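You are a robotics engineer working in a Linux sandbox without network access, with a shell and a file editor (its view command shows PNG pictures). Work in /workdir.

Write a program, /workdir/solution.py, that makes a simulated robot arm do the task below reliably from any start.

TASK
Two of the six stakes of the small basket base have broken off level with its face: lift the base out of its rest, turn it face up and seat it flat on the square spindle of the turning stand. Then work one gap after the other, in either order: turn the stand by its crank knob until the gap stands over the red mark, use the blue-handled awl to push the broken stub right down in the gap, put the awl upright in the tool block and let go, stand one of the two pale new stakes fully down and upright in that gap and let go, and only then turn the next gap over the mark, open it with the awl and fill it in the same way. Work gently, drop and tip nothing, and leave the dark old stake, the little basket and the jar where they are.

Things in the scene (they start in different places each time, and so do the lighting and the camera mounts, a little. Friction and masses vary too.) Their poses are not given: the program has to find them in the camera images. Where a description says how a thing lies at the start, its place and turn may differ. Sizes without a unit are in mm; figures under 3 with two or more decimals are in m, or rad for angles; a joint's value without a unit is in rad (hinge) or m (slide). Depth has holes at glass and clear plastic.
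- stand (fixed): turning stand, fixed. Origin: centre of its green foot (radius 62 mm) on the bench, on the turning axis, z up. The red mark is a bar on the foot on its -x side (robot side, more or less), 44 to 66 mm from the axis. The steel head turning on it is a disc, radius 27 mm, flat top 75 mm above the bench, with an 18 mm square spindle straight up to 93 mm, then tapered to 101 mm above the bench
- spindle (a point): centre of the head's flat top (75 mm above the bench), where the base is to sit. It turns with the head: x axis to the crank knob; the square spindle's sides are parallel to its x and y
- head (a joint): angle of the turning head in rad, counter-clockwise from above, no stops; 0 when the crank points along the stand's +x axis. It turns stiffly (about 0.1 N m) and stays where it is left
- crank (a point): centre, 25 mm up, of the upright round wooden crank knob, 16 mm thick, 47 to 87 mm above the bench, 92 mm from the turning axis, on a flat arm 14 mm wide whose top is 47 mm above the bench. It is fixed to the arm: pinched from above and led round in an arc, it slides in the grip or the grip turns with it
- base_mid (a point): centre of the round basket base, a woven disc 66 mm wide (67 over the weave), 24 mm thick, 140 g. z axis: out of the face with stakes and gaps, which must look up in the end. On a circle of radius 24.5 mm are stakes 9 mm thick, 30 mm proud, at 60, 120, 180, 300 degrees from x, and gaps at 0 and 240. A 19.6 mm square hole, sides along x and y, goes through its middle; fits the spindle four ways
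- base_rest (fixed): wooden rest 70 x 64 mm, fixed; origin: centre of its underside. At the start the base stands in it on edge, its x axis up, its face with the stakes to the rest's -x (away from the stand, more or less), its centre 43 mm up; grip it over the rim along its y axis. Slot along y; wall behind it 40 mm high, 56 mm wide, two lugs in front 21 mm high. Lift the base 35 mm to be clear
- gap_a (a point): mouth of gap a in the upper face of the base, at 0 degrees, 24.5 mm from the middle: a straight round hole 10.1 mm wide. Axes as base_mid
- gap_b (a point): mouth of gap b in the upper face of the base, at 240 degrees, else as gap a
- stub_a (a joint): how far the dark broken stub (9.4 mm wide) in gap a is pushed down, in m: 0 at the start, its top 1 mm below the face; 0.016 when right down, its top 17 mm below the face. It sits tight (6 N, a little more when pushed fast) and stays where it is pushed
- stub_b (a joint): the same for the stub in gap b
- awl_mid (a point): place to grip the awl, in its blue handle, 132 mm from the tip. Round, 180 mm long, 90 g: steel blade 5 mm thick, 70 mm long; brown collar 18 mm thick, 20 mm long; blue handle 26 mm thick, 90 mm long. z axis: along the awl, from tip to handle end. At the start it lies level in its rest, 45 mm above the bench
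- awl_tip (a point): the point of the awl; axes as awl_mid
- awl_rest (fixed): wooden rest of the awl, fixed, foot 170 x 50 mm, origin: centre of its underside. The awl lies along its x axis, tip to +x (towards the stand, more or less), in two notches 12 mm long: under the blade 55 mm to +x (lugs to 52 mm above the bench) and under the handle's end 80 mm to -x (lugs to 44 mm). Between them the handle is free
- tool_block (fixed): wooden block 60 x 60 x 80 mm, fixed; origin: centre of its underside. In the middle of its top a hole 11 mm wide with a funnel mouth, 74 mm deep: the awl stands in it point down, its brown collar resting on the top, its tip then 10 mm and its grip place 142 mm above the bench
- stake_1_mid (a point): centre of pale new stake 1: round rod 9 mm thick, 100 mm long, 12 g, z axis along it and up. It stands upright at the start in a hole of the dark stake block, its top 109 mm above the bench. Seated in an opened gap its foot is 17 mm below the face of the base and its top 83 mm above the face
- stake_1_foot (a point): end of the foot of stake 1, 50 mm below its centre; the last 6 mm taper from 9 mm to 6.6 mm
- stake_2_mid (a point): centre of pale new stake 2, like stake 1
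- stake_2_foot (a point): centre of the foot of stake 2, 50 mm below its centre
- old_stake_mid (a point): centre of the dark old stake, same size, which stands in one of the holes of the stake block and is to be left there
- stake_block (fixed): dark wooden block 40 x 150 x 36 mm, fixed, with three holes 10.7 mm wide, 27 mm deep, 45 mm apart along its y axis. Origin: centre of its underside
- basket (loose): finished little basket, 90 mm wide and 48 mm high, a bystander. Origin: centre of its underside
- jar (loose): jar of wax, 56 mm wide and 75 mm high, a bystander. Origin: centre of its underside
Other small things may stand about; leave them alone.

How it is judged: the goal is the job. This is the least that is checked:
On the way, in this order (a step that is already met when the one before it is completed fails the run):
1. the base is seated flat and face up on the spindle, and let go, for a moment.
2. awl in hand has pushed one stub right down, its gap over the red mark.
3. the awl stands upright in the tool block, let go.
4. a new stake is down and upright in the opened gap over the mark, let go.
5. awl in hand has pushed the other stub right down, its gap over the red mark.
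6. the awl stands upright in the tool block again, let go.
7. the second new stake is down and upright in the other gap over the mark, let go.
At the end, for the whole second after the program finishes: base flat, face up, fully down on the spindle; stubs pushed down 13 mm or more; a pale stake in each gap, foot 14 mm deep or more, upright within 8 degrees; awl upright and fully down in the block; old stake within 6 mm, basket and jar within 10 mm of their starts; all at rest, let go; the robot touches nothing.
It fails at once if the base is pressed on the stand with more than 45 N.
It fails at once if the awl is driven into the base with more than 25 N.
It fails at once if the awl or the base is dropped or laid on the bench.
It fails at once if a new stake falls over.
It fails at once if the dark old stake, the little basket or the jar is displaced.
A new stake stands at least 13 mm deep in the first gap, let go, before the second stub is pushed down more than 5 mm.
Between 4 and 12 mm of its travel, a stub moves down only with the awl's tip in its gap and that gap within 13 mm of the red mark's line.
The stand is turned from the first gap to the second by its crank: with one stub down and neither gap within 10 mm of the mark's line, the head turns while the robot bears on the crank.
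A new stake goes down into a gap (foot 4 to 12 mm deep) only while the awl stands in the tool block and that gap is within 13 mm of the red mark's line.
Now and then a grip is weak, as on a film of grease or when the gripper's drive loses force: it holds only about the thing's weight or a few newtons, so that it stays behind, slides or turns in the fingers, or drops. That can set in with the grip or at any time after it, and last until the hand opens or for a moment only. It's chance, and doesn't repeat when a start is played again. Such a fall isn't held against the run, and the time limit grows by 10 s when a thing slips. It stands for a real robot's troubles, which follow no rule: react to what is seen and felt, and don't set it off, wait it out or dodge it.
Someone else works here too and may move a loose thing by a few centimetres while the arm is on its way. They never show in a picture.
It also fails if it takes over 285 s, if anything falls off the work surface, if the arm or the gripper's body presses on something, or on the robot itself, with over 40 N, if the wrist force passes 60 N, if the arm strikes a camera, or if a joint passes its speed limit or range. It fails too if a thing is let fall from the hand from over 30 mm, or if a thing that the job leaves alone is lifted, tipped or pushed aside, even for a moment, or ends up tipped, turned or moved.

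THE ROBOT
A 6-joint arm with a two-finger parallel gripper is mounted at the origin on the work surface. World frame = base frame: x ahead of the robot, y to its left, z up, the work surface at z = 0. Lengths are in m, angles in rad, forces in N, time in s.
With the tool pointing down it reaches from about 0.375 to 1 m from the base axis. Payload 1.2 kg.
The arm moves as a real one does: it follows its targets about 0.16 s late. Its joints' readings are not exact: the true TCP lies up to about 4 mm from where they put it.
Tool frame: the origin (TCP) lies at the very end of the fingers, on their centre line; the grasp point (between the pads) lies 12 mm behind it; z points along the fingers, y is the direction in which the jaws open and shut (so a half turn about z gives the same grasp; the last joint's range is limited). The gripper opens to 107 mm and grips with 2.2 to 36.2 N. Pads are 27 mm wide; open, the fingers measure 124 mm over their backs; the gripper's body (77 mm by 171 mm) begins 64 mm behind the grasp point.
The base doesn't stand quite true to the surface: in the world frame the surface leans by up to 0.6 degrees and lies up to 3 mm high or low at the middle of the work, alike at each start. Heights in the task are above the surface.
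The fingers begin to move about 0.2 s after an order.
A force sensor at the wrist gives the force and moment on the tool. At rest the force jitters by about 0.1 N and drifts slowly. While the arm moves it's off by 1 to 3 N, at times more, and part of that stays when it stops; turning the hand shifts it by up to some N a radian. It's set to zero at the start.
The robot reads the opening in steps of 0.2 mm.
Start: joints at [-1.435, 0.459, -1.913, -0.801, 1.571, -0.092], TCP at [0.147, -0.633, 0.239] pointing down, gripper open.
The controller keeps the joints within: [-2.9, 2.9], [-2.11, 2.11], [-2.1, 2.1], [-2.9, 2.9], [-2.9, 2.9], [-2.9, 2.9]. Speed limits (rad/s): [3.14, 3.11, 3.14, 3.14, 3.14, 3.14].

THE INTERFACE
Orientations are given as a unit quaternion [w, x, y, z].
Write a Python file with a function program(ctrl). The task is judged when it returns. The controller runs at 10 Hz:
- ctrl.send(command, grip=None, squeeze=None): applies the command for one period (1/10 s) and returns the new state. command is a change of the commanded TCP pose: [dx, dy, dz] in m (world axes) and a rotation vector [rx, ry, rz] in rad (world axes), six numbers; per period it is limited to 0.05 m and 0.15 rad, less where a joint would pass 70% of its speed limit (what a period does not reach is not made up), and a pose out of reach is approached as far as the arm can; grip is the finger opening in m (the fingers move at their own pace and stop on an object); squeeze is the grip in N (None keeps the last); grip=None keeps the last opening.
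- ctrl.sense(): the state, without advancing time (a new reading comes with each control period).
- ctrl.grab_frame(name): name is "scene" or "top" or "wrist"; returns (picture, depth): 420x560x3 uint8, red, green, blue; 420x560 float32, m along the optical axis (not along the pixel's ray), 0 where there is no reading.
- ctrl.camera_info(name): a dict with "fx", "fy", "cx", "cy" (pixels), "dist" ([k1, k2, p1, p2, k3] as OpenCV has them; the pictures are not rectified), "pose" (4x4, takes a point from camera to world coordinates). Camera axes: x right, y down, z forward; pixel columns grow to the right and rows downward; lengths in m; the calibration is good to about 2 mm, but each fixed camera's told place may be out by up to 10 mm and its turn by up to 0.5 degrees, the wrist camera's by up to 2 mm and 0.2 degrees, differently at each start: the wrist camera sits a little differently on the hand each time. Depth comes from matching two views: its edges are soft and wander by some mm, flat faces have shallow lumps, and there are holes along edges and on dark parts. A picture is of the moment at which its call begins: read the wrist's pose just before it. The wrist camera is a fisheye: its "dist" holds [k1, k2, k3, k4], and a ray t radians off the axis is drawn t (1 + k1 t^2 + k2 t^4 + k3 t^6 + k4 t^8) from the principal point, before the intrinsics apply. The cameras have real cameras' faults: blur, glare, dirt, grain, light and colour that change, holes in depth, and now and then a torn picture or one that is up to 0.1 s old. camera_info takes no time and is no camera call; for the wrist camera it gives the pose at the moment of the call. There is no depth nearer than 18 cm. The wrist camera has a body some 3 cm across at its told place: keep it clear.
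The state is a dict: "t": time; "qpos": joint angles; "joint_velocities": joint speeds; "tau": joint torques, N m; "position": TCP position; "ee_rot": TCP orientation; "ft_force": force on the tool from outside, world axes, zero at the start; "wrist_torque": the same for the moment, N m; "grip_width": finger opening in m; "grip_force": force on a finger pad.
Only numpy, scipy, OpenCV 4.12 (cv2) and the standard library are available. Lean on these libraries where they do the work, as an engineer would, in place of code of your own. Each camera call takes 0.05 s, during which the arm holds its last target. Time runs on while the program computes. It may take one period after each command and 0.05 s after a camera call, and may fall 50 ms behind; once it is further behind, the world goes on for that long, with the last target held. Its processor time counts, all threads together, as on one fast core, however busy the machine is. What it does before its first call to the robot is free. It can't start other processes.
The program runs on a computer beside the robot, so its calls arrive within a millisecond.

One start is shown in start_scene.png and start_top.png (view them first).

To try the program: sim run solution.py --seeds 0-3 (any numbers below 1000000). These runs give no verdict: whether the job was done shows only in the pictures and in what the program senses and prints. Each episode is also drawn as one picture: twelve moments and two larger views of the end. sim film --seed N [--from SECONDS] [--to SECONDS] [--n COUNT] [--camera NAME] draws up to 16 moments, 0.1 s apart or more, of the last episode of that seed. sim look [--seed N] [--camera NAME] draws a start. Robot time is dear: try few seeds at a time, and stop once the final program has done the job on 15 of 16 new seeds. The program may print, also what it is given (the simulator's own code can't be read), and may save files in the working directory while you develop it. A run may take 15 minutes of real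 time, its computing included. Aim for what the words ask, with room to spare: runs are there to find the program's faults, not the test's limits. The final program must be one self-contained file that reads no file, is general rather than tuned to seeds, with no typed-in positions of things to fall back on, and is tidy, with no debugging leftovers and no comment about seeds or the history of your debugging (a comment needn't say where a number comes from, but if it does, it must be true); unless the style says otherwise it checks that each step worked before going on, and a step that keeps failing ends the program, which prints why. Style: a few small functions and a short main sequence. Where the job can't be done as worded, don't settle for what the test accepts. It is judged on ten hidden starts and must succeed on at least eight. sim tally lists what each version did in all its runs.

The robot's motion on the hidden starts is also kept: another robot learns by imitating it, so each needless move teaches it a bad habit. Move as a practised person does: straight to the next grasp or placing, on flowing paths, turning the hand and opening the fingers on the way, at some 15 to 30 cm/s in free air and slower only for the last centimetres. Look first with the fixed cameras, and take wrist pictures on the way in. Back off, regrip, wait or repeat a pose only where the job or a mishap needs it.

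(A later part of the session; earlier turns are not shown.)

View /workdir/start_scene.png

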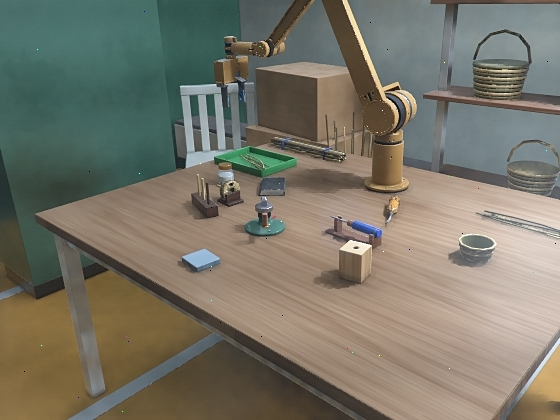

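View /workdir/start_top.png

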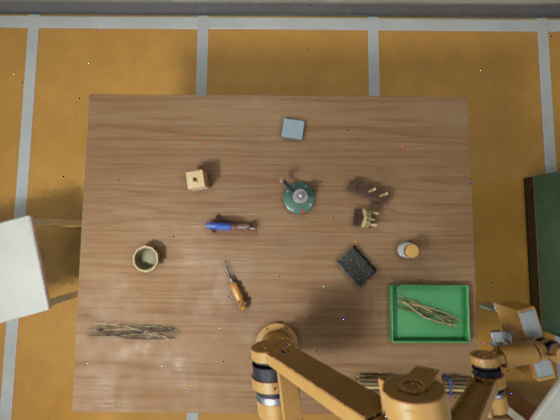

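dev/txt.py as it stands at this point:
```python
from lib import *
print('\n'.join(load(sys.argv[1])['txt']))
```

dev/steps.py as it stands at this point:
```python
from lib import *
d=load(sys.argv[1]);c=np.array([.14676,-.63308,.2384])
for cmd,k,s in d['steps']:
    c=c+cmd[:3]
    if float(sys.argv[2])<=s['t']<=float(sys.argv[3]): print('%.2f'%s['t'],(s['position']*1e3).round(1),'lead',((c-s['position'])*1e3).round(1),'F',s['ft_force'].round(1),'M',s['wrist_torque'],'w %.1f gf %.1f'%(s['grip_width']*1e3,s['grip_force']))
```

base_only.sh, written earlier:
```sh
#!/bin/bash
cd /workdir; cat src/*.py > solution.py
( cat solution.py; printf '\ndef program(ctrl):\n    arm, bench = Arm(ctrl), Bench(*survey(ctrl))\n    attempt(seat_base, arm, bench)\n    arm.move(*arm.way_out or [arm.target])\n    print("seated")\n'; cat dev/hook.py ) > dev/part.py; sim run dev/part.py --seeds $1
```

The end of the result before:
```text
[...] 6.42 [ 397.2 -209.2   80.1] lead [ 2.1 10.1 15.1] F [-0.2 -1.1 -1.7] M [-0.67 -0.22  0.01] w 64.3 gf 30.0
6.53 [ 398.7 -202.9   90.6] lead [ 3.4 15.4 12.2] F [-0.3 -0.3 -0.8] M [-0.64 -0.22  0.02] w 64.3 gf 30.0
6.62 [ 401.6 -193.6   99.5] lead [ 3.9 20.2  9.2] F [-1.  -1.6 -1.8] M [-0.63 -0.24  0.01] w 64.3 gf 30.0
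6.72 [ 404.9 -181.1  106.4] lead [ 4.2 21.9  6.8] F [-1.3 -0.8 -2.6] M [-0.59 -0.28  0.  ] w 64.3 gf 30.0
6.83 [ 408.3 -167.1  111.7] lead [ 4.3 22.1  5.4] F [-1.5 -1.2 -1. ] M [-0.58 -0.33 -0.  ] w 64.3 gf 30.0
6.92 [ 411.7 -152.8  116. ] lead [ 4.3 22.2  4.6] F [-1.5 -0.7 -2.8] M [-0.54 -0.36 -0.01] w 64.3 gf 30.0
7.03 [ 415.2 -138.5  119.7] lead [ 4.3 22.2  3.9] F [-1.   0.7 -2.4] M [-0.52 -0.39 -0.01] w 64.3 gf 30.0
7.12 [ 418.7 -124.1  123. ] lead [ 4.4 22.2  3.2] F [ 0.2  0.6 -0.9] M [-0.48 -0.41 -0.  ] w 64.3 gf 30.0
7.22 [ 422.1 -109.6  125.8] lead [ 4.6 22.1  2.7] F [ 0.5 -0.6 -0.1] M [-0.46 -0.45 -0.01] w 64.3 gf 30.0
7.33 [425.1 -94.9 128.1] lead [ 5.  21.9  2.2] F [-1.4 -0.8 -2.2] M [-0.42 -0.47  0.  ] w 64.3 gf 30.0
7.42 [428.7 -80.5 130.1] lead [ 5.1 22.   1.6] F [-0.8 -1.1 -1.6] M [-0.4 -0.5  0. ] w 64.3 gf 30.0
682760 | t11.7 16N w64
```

```bash
cd /workdir/dev; export OMP_NUM_THREADS=1; for b in 9 10; do echo '{"682760":[[1,4,'$b',"grip",0.069]]}' > inject.json; ./base_only.sh 132; python txt.py 682760 | tail -n +4; python steps.py 682760 6.1 6.8 | cut -c1-30,85-; done
```

```text
seed 132: ran (17.98 s, 0.93 s of it while the program computed)
  peaks (forces smoothed over 0.04 s; joint_speed as a share of its limit): {'wrist_N': 27.22, 'joint_speed': 0.48}
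  printed:
    6.2 seat_base: the base has slid down in the fingers
    6.3 seat_base: the base slipped out of the fingers
    16.5 seated
    base:25.6/25.6(5,27N) moved:4(h84),3(h48),4(h89)
    LOG 682760 weak 12 5.7:0.0N/68.5 5.8:0.0N/68.9 5.9:0.0N/68.9 6.0:0.0N/68.9 6.1:0.0N/68.9 6.2:0.0N/56.1 6.3:0.0N/36.0 6.7:0.0N/0.5
seed 132 drawn, picture: /workdir/pics/film_147_132.png
1 run
6.2 seat_base: the base has slid down in the fingers
6.3 seat_base: the base slipped out of the fingers
7.9   see_stand [ 0.24 -0.51  0.02 -0.68  0.    0.    0.  ] [0.81 0.   0.  ]
7.9   see_base_in_rest [ 0.91 -0.41  0.06 -4.56 -1.36  0.16  1.3  -0.5   1.4 ] [0.46 0.56 0.76]
7.9   see_base_in_rest [ 0.24 -0.51  0.02 -0.68  0.    0.    0.  ] [0.81 0.   0.  ]
12.4   see_held [-0.7   1.6  -0.3   4.53 -1.09 -1.56] [0.74 0.84]
12.4   see_held [-1.45  1.49 -0.06 10.27 -0.78 -3.45] [0.73 0.84]
12.4   see_stand [ -4.94   1.07  -0.37 -10.9    0.     0.     0.  ] [0.68 0.   0.  ]
15.2 press base:25.6/25.6(5,27N)
16.5 seated
6.18 [ 396.2 -211.9   68.3] le 0.02] w 56.1 gf 0.0
6.28 [ 397.2 -209.6   79.8] le01] w 36.0 gf 0.0
6.67 [ 397.2 -207.    88.6] le-0.01] w 0.5 gf 0.0
6.77 [ 396.9 -206.7   90.1] le-0.  ] w 0.5 gf 0.0
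seed 132: ran (18.47 s, 1.12 s of it while the program computed)
  peaks (forces smoothed over 0.04 s; joint_speed as a share of its limit): {'wrist_N': 22.97, 'joint_speed': 0.48}
  printed:
    6.5 seat_base: the base has slid down in the fingers
    6.6 seat_base: the base slipped out of the fingers
    17.0 seated
    base:25.8/25.7(3,24N) moved:2(h84),2(h48),3(h89)
    LOG 682760 weak 14 5.9:0.0N/68.5 6.0:0.0N/68.9 6.1:0.0N/68.9 6.2:0.0N/68.9 6.3:0.0N/68.9 6.4:0.0N/68.9 6.5:0.0N/56.1 6.6:0.0N/36.0
seed 132 drawn, picture: /workdir/pics/film_148_132.png
1 run
6.5 seat_base: the base has slid down in the fingers
6.6 seat_base: the base slipped out of the fingers
8.3   see_stand [ 0.17  0.14 -0.01 -2.74  0.    0.    0.  ] [0.79 0.   0.  ]
8.3   see_base_in_rest [  0.99  -0.3   -0.03 -10.59  -1.06   0.02   0.83  -2.49   1.43] [0.45 0.61 0.79]
8.3   see_base_in_rest [ 0.17  0.14 -0.01 -2.74  0.    0.    0.  ] [0.79 0.   0.  ]
12.9   see_held [-0.43  1.52  0.06  1.1  -0.65 -2.91] [0.82 0.78]
12.9   see_held [-0.6   1.46  0.14  1.8  -0.17 -6.23] [0.82 0.76]
12.9   see_stand [-4.57  0.15 -0.33 -7.98  0.    0.    0.  ] [0.69 0.   0.  ]
15.7 press base:25.8/25.7(3,24N)
17.0 seated
6.16 [ 395.3 -211.6   44.4] le-0.  ] w 68.9 gf 0.0
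6.26 [ 395.8 -212.1   55.8] le 0.01] w 68.9 gf 0.0
6.36 [ 396.3 -211.8   68.3] le 0.02] w 68.9 gf 0.0
6.46 [ 397.2 -209.    80.2] le 0.01] w 56.1 gf 0.0
6.56 [ 398.8 -203.5   90.5] le02] w 36.0 gf 0.0
```

```bash
cd /workdir; rm dev/inject.json; export OMP_NUM_THREADS=1
( cat solution.py; cat <<'E'

_take=take
def take(arm,bench,thing,*a):
    _take(arm,bench,thing,*a)
    arm.held=None; arm.fingers(0.072); arm.move(shift(z=0.036)@arm.target); arm.fingers(0.0,30); print('staged',arm.state['grip_width'],arm.state['grip_force']); arm.held=thing
def program(ctrl):
    arm, bench = Arm(ctrl), Bench(*survey(ctrl))
    attempt(seat_base, arm, bench)
    arm.move(*arm.way_out or [arm.target])
    print("seated")
E
cat dev/hook.py ) > dev/part.py; sim run dev/part.py --seeds 132; cd dev; python txt.py 682760 | tail -n +4
```

```text
seed 132: ran (15.93 s, 0.73 s of it while the program computed)
  peaks (forces smoothed over 0.04 s; joint_speed as a share of its limit): {'wrist_N': 17.2, 'joint_speed': 0.49}
  printed:
    7.1 staged 0.050609 26.077976018041227
    7.2 seat_base: the base has slid down in the fingers
    14.5 seated
    base:28.5/28.4(3,18N) moved:4(h84),2(h48),3(h89)
    LOG 682760 weak 0
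seed 132 drawn, picture: /workdir/pics/film_149_132.png
1 run
7.1 staged 0.050609 26.077976018041227
7.2 seat_base: the base has slid down in the fingers
10.1   see_held [-0.62  1.21 -1.89  4.53  1.01  0.01] [0.56 0.63]
10.1   see_held [ 1.88  1.68  0.37 94.15 -0.08  1.62] [0.54 0.8 ]
10.1   see_stand [-3.86 -0.93 -0.29  2.16  0.    0.    0.  ] [0.71 0.   0.  ]
13.1 press base:28.5/28.4(3,18N)
14.5 seated
```

View /workdir/pics/film_149_132.png

```bash
cd /workdir; diff /tmp/solution_v31.py solution.py; cat src/*.py | cmp - solution.py && echo same; awk 'length>120' solution.py; ls dev/inject.json
```

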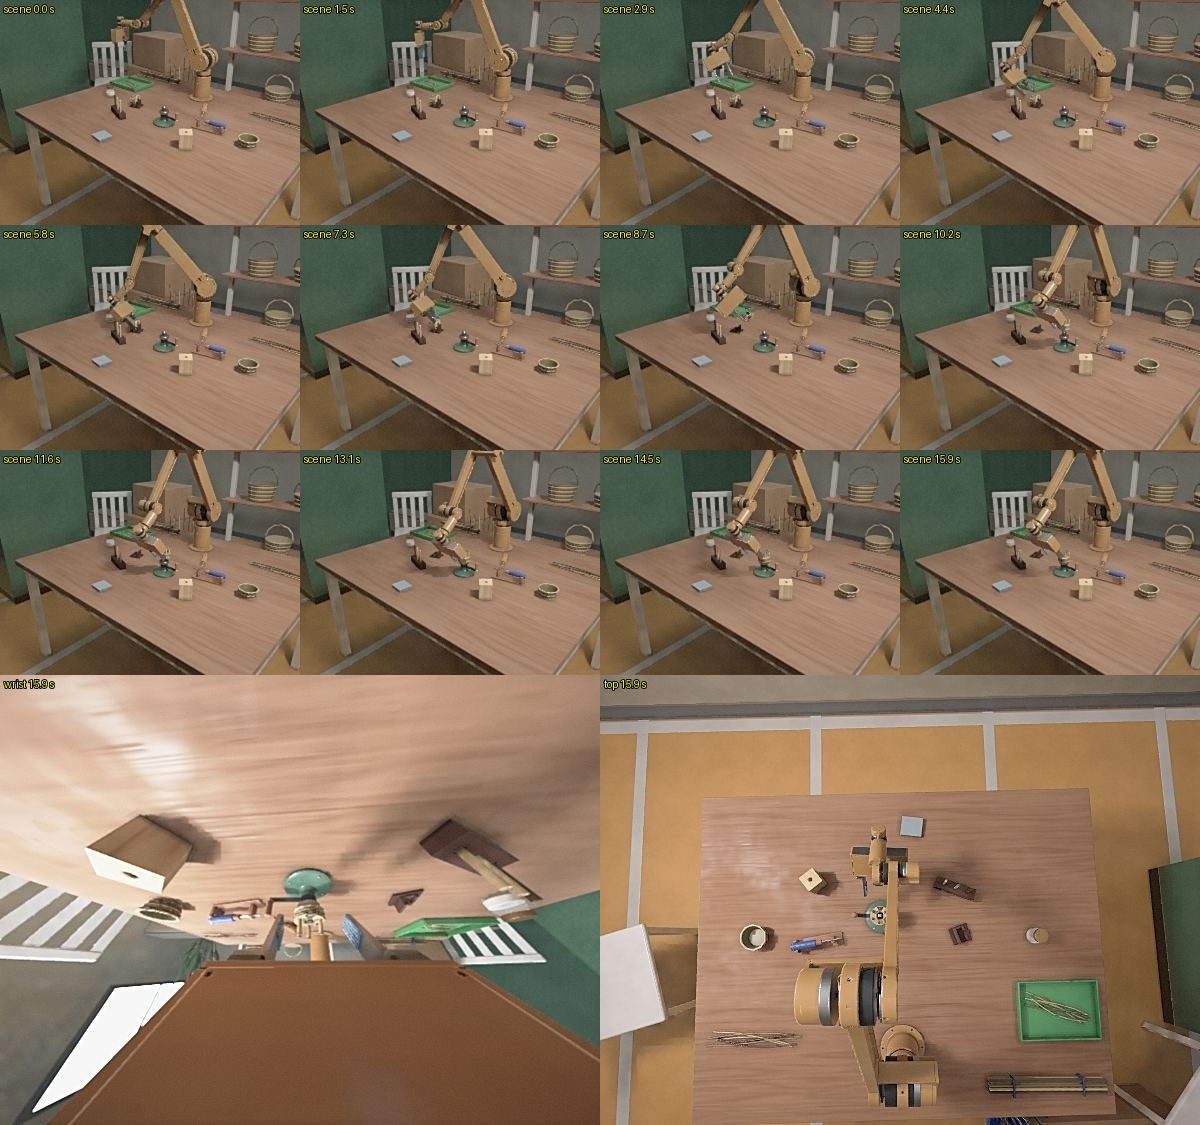

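```text
590c590
<                  width=0.066, gone=0.058, opening=0.09, squeeze=30, hold=0.0)
---
>                  width=0.066, gone=0.04, opening=0.09, squeeze=30, hold=0.0)
618c618
<         self.slipped = False  # seen to have moved in the hand
---
>         self.slipped = False  # known to have moved in the hand
1193,1196c1193,1201
<         if self.held and self.state["grip_force"] < 0.5 * self.held.kind.squeeze:
<             self.held.loosened = True
<         if self.held and self.state["grip_width"] < self.held.kind.gone:
<             thing, self.held = self.held, None
---
>         if self.held:
>             self.watch_grip()
> 
>     def watch_grip(self):
>         thing, width = self.held, self.state["grip_width"]
>         if self.state["grip_force"] < 0.5 * thing.kind.squeeze:
>             thing.loosened = True
>         if width < thing.kind.gone:
>             self.held, self.way_out = None, [shift(z=0.04) @ self.target]
1198d1202
<             self.way_out = [shift(z=0.04) @ self.target]
1199a1204,1208
>         if thing.kind is BASE_KIND and width < thing.kind.width - 5 * MM and not thing.slipped:
>             self.way_out = [shift(z=0.04) @ self.target]  # it may still hang by its edge or its stakes
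>             thing.pose = shift(*-0.035 * self.target[2, :3] * [1, 0, 1]) @ thing.pose
>             thing.slipped = thing.loosened = True
>             raise Mishap("the base has slid down in the fingers")
1451c1460
<         if thing is bench.base:
---
>         if thing is bench.base and not thing.slipped:
same
ls: cannot access 'dev/inject.json': No such file or directory
```

```bash
cd /workdir; md5sum solution.py; sim run solution.py --seeds 140-143 | grep -v drawn; sim tally | tail -1
```

```text
d6a289a538d18e91f5b52b16820b8cfb  solution.py
seed 140: ran (91.3 s, 2.2 s of it while the program computed)
  peaks (forces smoothed over 0.04 s; joint_speed as a share of its limit): {'wrist_N': 16.12, 'joint_speed': 0.5}
  printed:
    open_gap: the awl slipped in the fingers, or missed, and the stub is not down
    Both gaps are filled.
seed 141: ran (80.13 s, 1.38 s of it while the program computed)
  peaks (forces smoothed over 0.04 s; joint_speed as a share of its limit): {'wrist_N': 14.93, 'joint_speed': 0.45}
  printed:
    Both gaps are filled.
seed 142: ran (76.78 s, 1.73 s of it while the program computed)
  peaks (forces smoothed over 0.04 s; joint_speed as a share of its limit): {'wrist_N': 16.71, 'joint_speed': 0.5}
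  printed:
    Both gaps are filled.
seed 143: ran (79.5 s, 1.55 s of it while the program computed)
  peaks (forces smoothed over 0.04 s; joint_speed as a share of its limit): {'wrist_N': 16.25, 'joint_speed': 0.5}
  printed:
    Both gaps are filled.
4 run
version 34, solution.py as it stands: 4 runs, on seeds 140-143; peak wrist force 17 N, highest fall 0 mm, largest shift of a thing to be left alone 0 mm
```

```bash
cd /workdir; sim run solution.py --seeds 144-147 | grep -v drawn; sim tally | tail -1
```

```text
seed 144: ran (85.63 s, 1.98 s of it while the program computed)
  peaks (forces smoothed over 0.04 s; joint_speed as a share of its limit): {'wrist_N': 25.0, 'joint_speed': 0.41}
  printed:
    Both gaps are filled.
seed 145: ran (76.52 s, 1.37 s of it while the program computed)
  peaks (forces smoothed over 0.04 s; joint_speed as a share of its limit): {'wrist_N': 16.1, 'joint_speed': 0.52}
  printed:
    Both gaps are filled.
seed 146: ran (50.98 s, 1.52 s of it while the program computed)
  peaks (forces smoothed over 0.04 s; joint_speed as a share of its limit): {'wrist_N': 12.56, 'joint_speed': 0.51}
  printed:
    Stopped: the awl does not go in
seed 147: ran (77.22 s, 1.47 s of it while the program computed)
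  peaks (forces smoothed over 0.04 s; joint_speed as a share of its limit): {'wrist_N': 15.82, 'joint_speed': 0.49}
  printed:
    Both gaps are filled.
4 run
version 34, solution.py as it stands: 8 runs, on seeds 140-147; peak wrist force 25 N, highest fall 1 mm, largest shift of a thing to be left alone 0 mm
```

Call bash:
```json
{"restart": true}
```

```bash
cd /workdir; md5sum solution.py; timeout 60 sim film --seed 146 --from 20 --to 50.5 --n 16 --camera wrist; cp $(ls -t pics/part_*_146.png | head -1) pics/a.png; timeout 240 sim run solution.py --seeds 148-151 | grep -v drawn
```

View /workdir/pics/a.png

```text
d6a289a538d18e91f5b52b16820b8cfb  solution.py
picture: /workdir/pics/part_13_146.png
seed 148: ran (1.73 s, 0.28 s of it while the program computed)
  peaks (forces smoothed over 0.04 s; joint_speed as a share of its limit): {'wrist_N': 0.02, 'joint_speed': 0.0}
  printed:
    Stopped: no grasp of the base is within reach and clear of other things
seed 149: ran (81.7 s, 1.95 s of it while the program computed)
  peaks (forces smoothed over 0.04 s; joint_speed as a share of its limit): {'wrist_N': 14.88, 'joint_speed': 0.46}
  printed:
    Both gaps are filled.
seed 150: ran (78.93 s, 1.77 s of it while the program computed)
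  peaks (forces smoothed over 0.04 s; joint_speed as a share of its limit): {'wrist_N': 18.81, 'joint_speed': 0.48}
  printed:
    Both gaps are filled.
seed 151: ran (79.51 s, 1.66 s of it while the program computed)
  peaks (forces smoothed over 0.04 s; joint_speed as a share of its limit): {'wrist_N': 15.78, 'joint_speed': 0.45}
  printed:
    Both gaps are filled.
4 run
```

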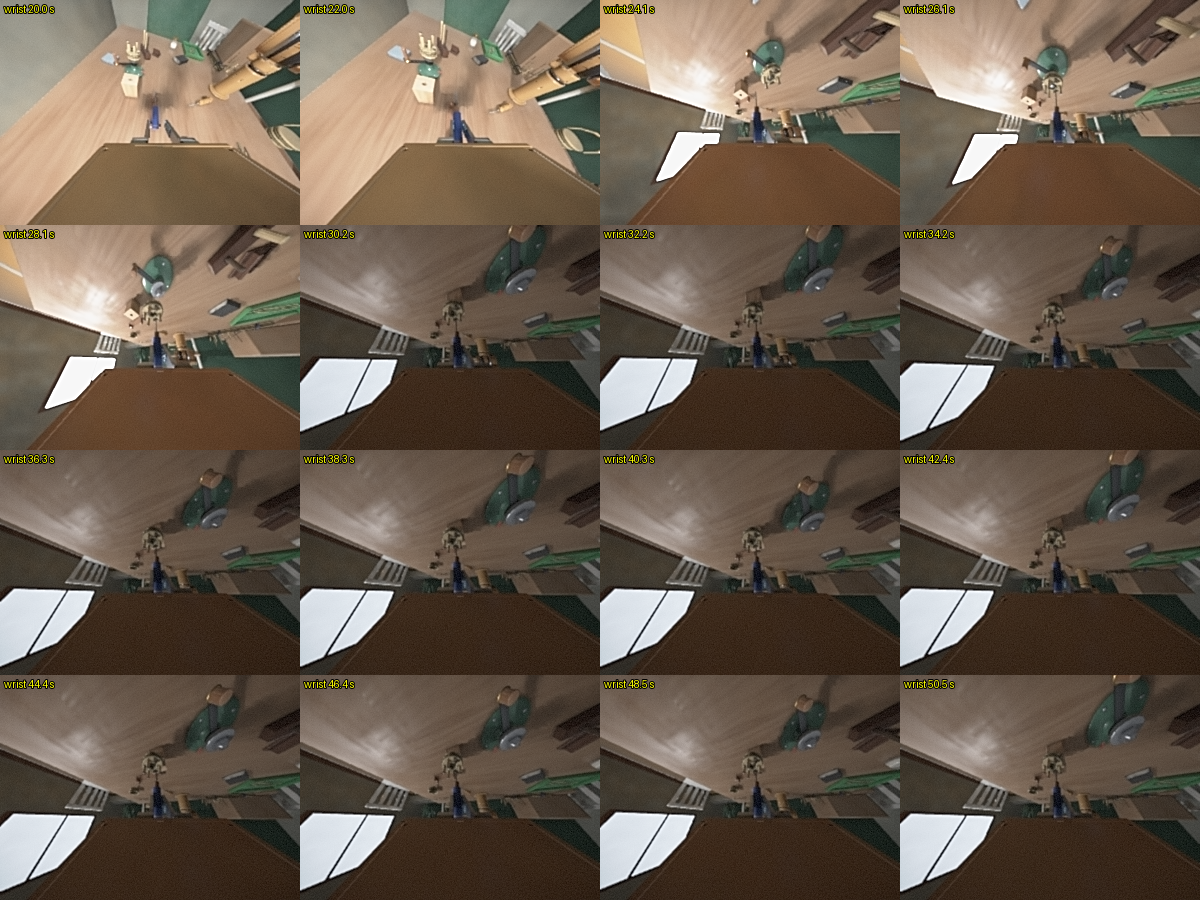

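```bash
cd /workdir; cp /tmp/solution_v31.py dev/previous.py; timeout 230 sim run solution.py --seeds 152-155 | grep -v drawn; echo PREVIOUS; timeout 110 sim run dev/previous.py --seeds 146,148 | grep -v drawn; timeout 20 sim tally | tail -5; md5sum solution.py
python - <<'E'
import cv2,glob,os,numpy as np
ims=[]
for s in range(140,156):
    fs=sorted(glob.glob('/workdir/pics/film_*_%d.png'%s),key=os.path.getmtime)
    im=cv2.imread(fs[0])[675:,:600] if fs else np.zeros((450,600,3),np.uint8)
    c=cv2.resize(im[130:290,160:460],None,fx=1.4,fy=1.4,interpolation=cv2.INTER_CUBIC); cv2.putText(c,str(s),(4,18),0,.6,(0,0,255),2); ims.append(c)
cv2.imwrite('/workdir/pics/ends.png',np.vstack([np.hstack(ims[i:i+4]) for i in range(0,16,4)]))
E
```

View /workdir/pics/ends.png

```text
seed 152: ran (78.38 s, 1.13 s of it while the program computed)
  peaks (forces smoothed over 0.04 s; joint_speed as a share of its limit): {'wrist_N': 14.93, 'joint_speed': 0.46}
  printed:
    Both gaps are filled.
seed 153: ran (80.82 s, 1.57 s of it while the program computed)
  peaks (forces smoothed over 0.04 s; joint_speed as a share of its limit): {'wrist_N': 14.45, 'joint_speed': 0.47}
  printed:
    Both gaps are filled.
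seed 154: ran (79.78 s, 1.13 s of it while the program computed)
  peaks (forces smoothed over 0.04 s; joint_speed as a share of its limit): {'wrist_N': 15.3, 'joint_speed': 0.52}
  printed:
    Both gaps are filled.
seed 155: ran (78.85 s, 1.7 s of it while the program computed)
  peaks (forces smoothed over 0.04 s; joint_speed as a share of its limit): {'wrist_N': 16.79, 'joint_speed': 0.41}
  printed:
    Both gaps are filled.
4 run
PREVIOUS
version 30, dev/logged.py: 4 runs, on seeds 5,24,32,132; peak wrist force 18 N, highest fall 28 mm, largest shift of a thing to be left alone 0 mm
version 31, dev/previous.py: 17 runs, on seeds 124-139,148; peak wrist force 26 N, highest fall 0 mm, largest shift of a thing to be left alone 0 mm
version 32, dev/part.py: 3 runs, on seeds 132; peak wrist force 27 N, highest fall 0 mm, largest shift of a thing to be left alone 0 mm
version 33, dev/part.py: 1 runs, on seeds 132; peak wrist force 17 N, highest fall 0 mm, largest shift of a thing to be left alone 0 mm
version 34, solution.py as it stands: 16 runs, on seeds 140-155; peak wrist force 25 N, highest fall 1 mm, largest shift of a thing to be left alone 0 mm
d6a289a538d18e91f5b52b16820b8cfb  solution.py
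```

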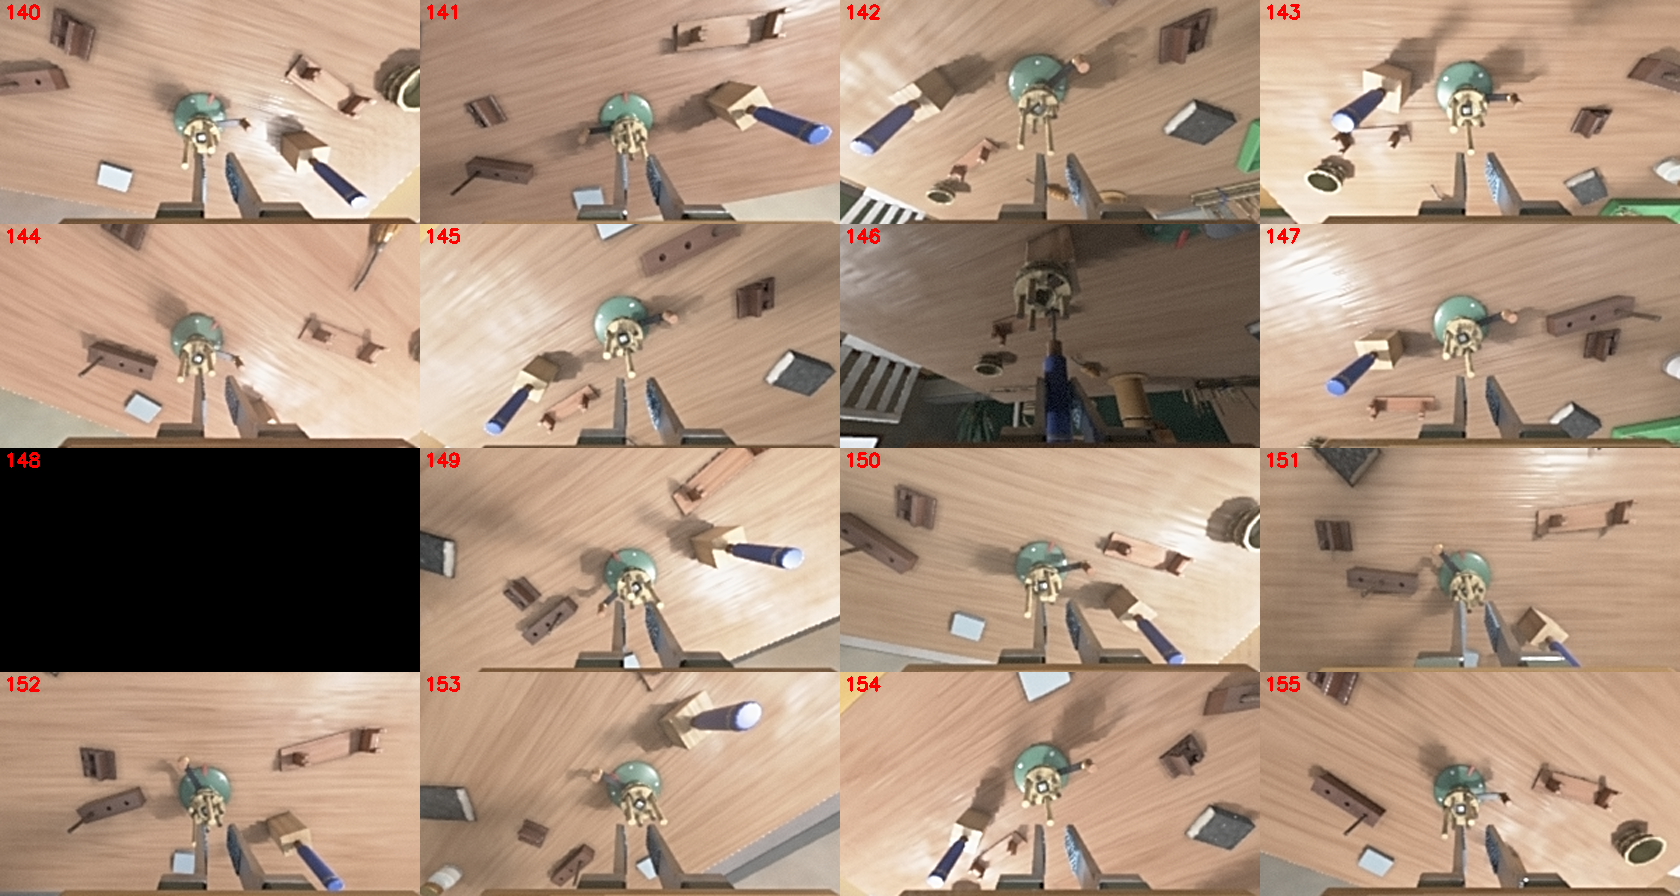

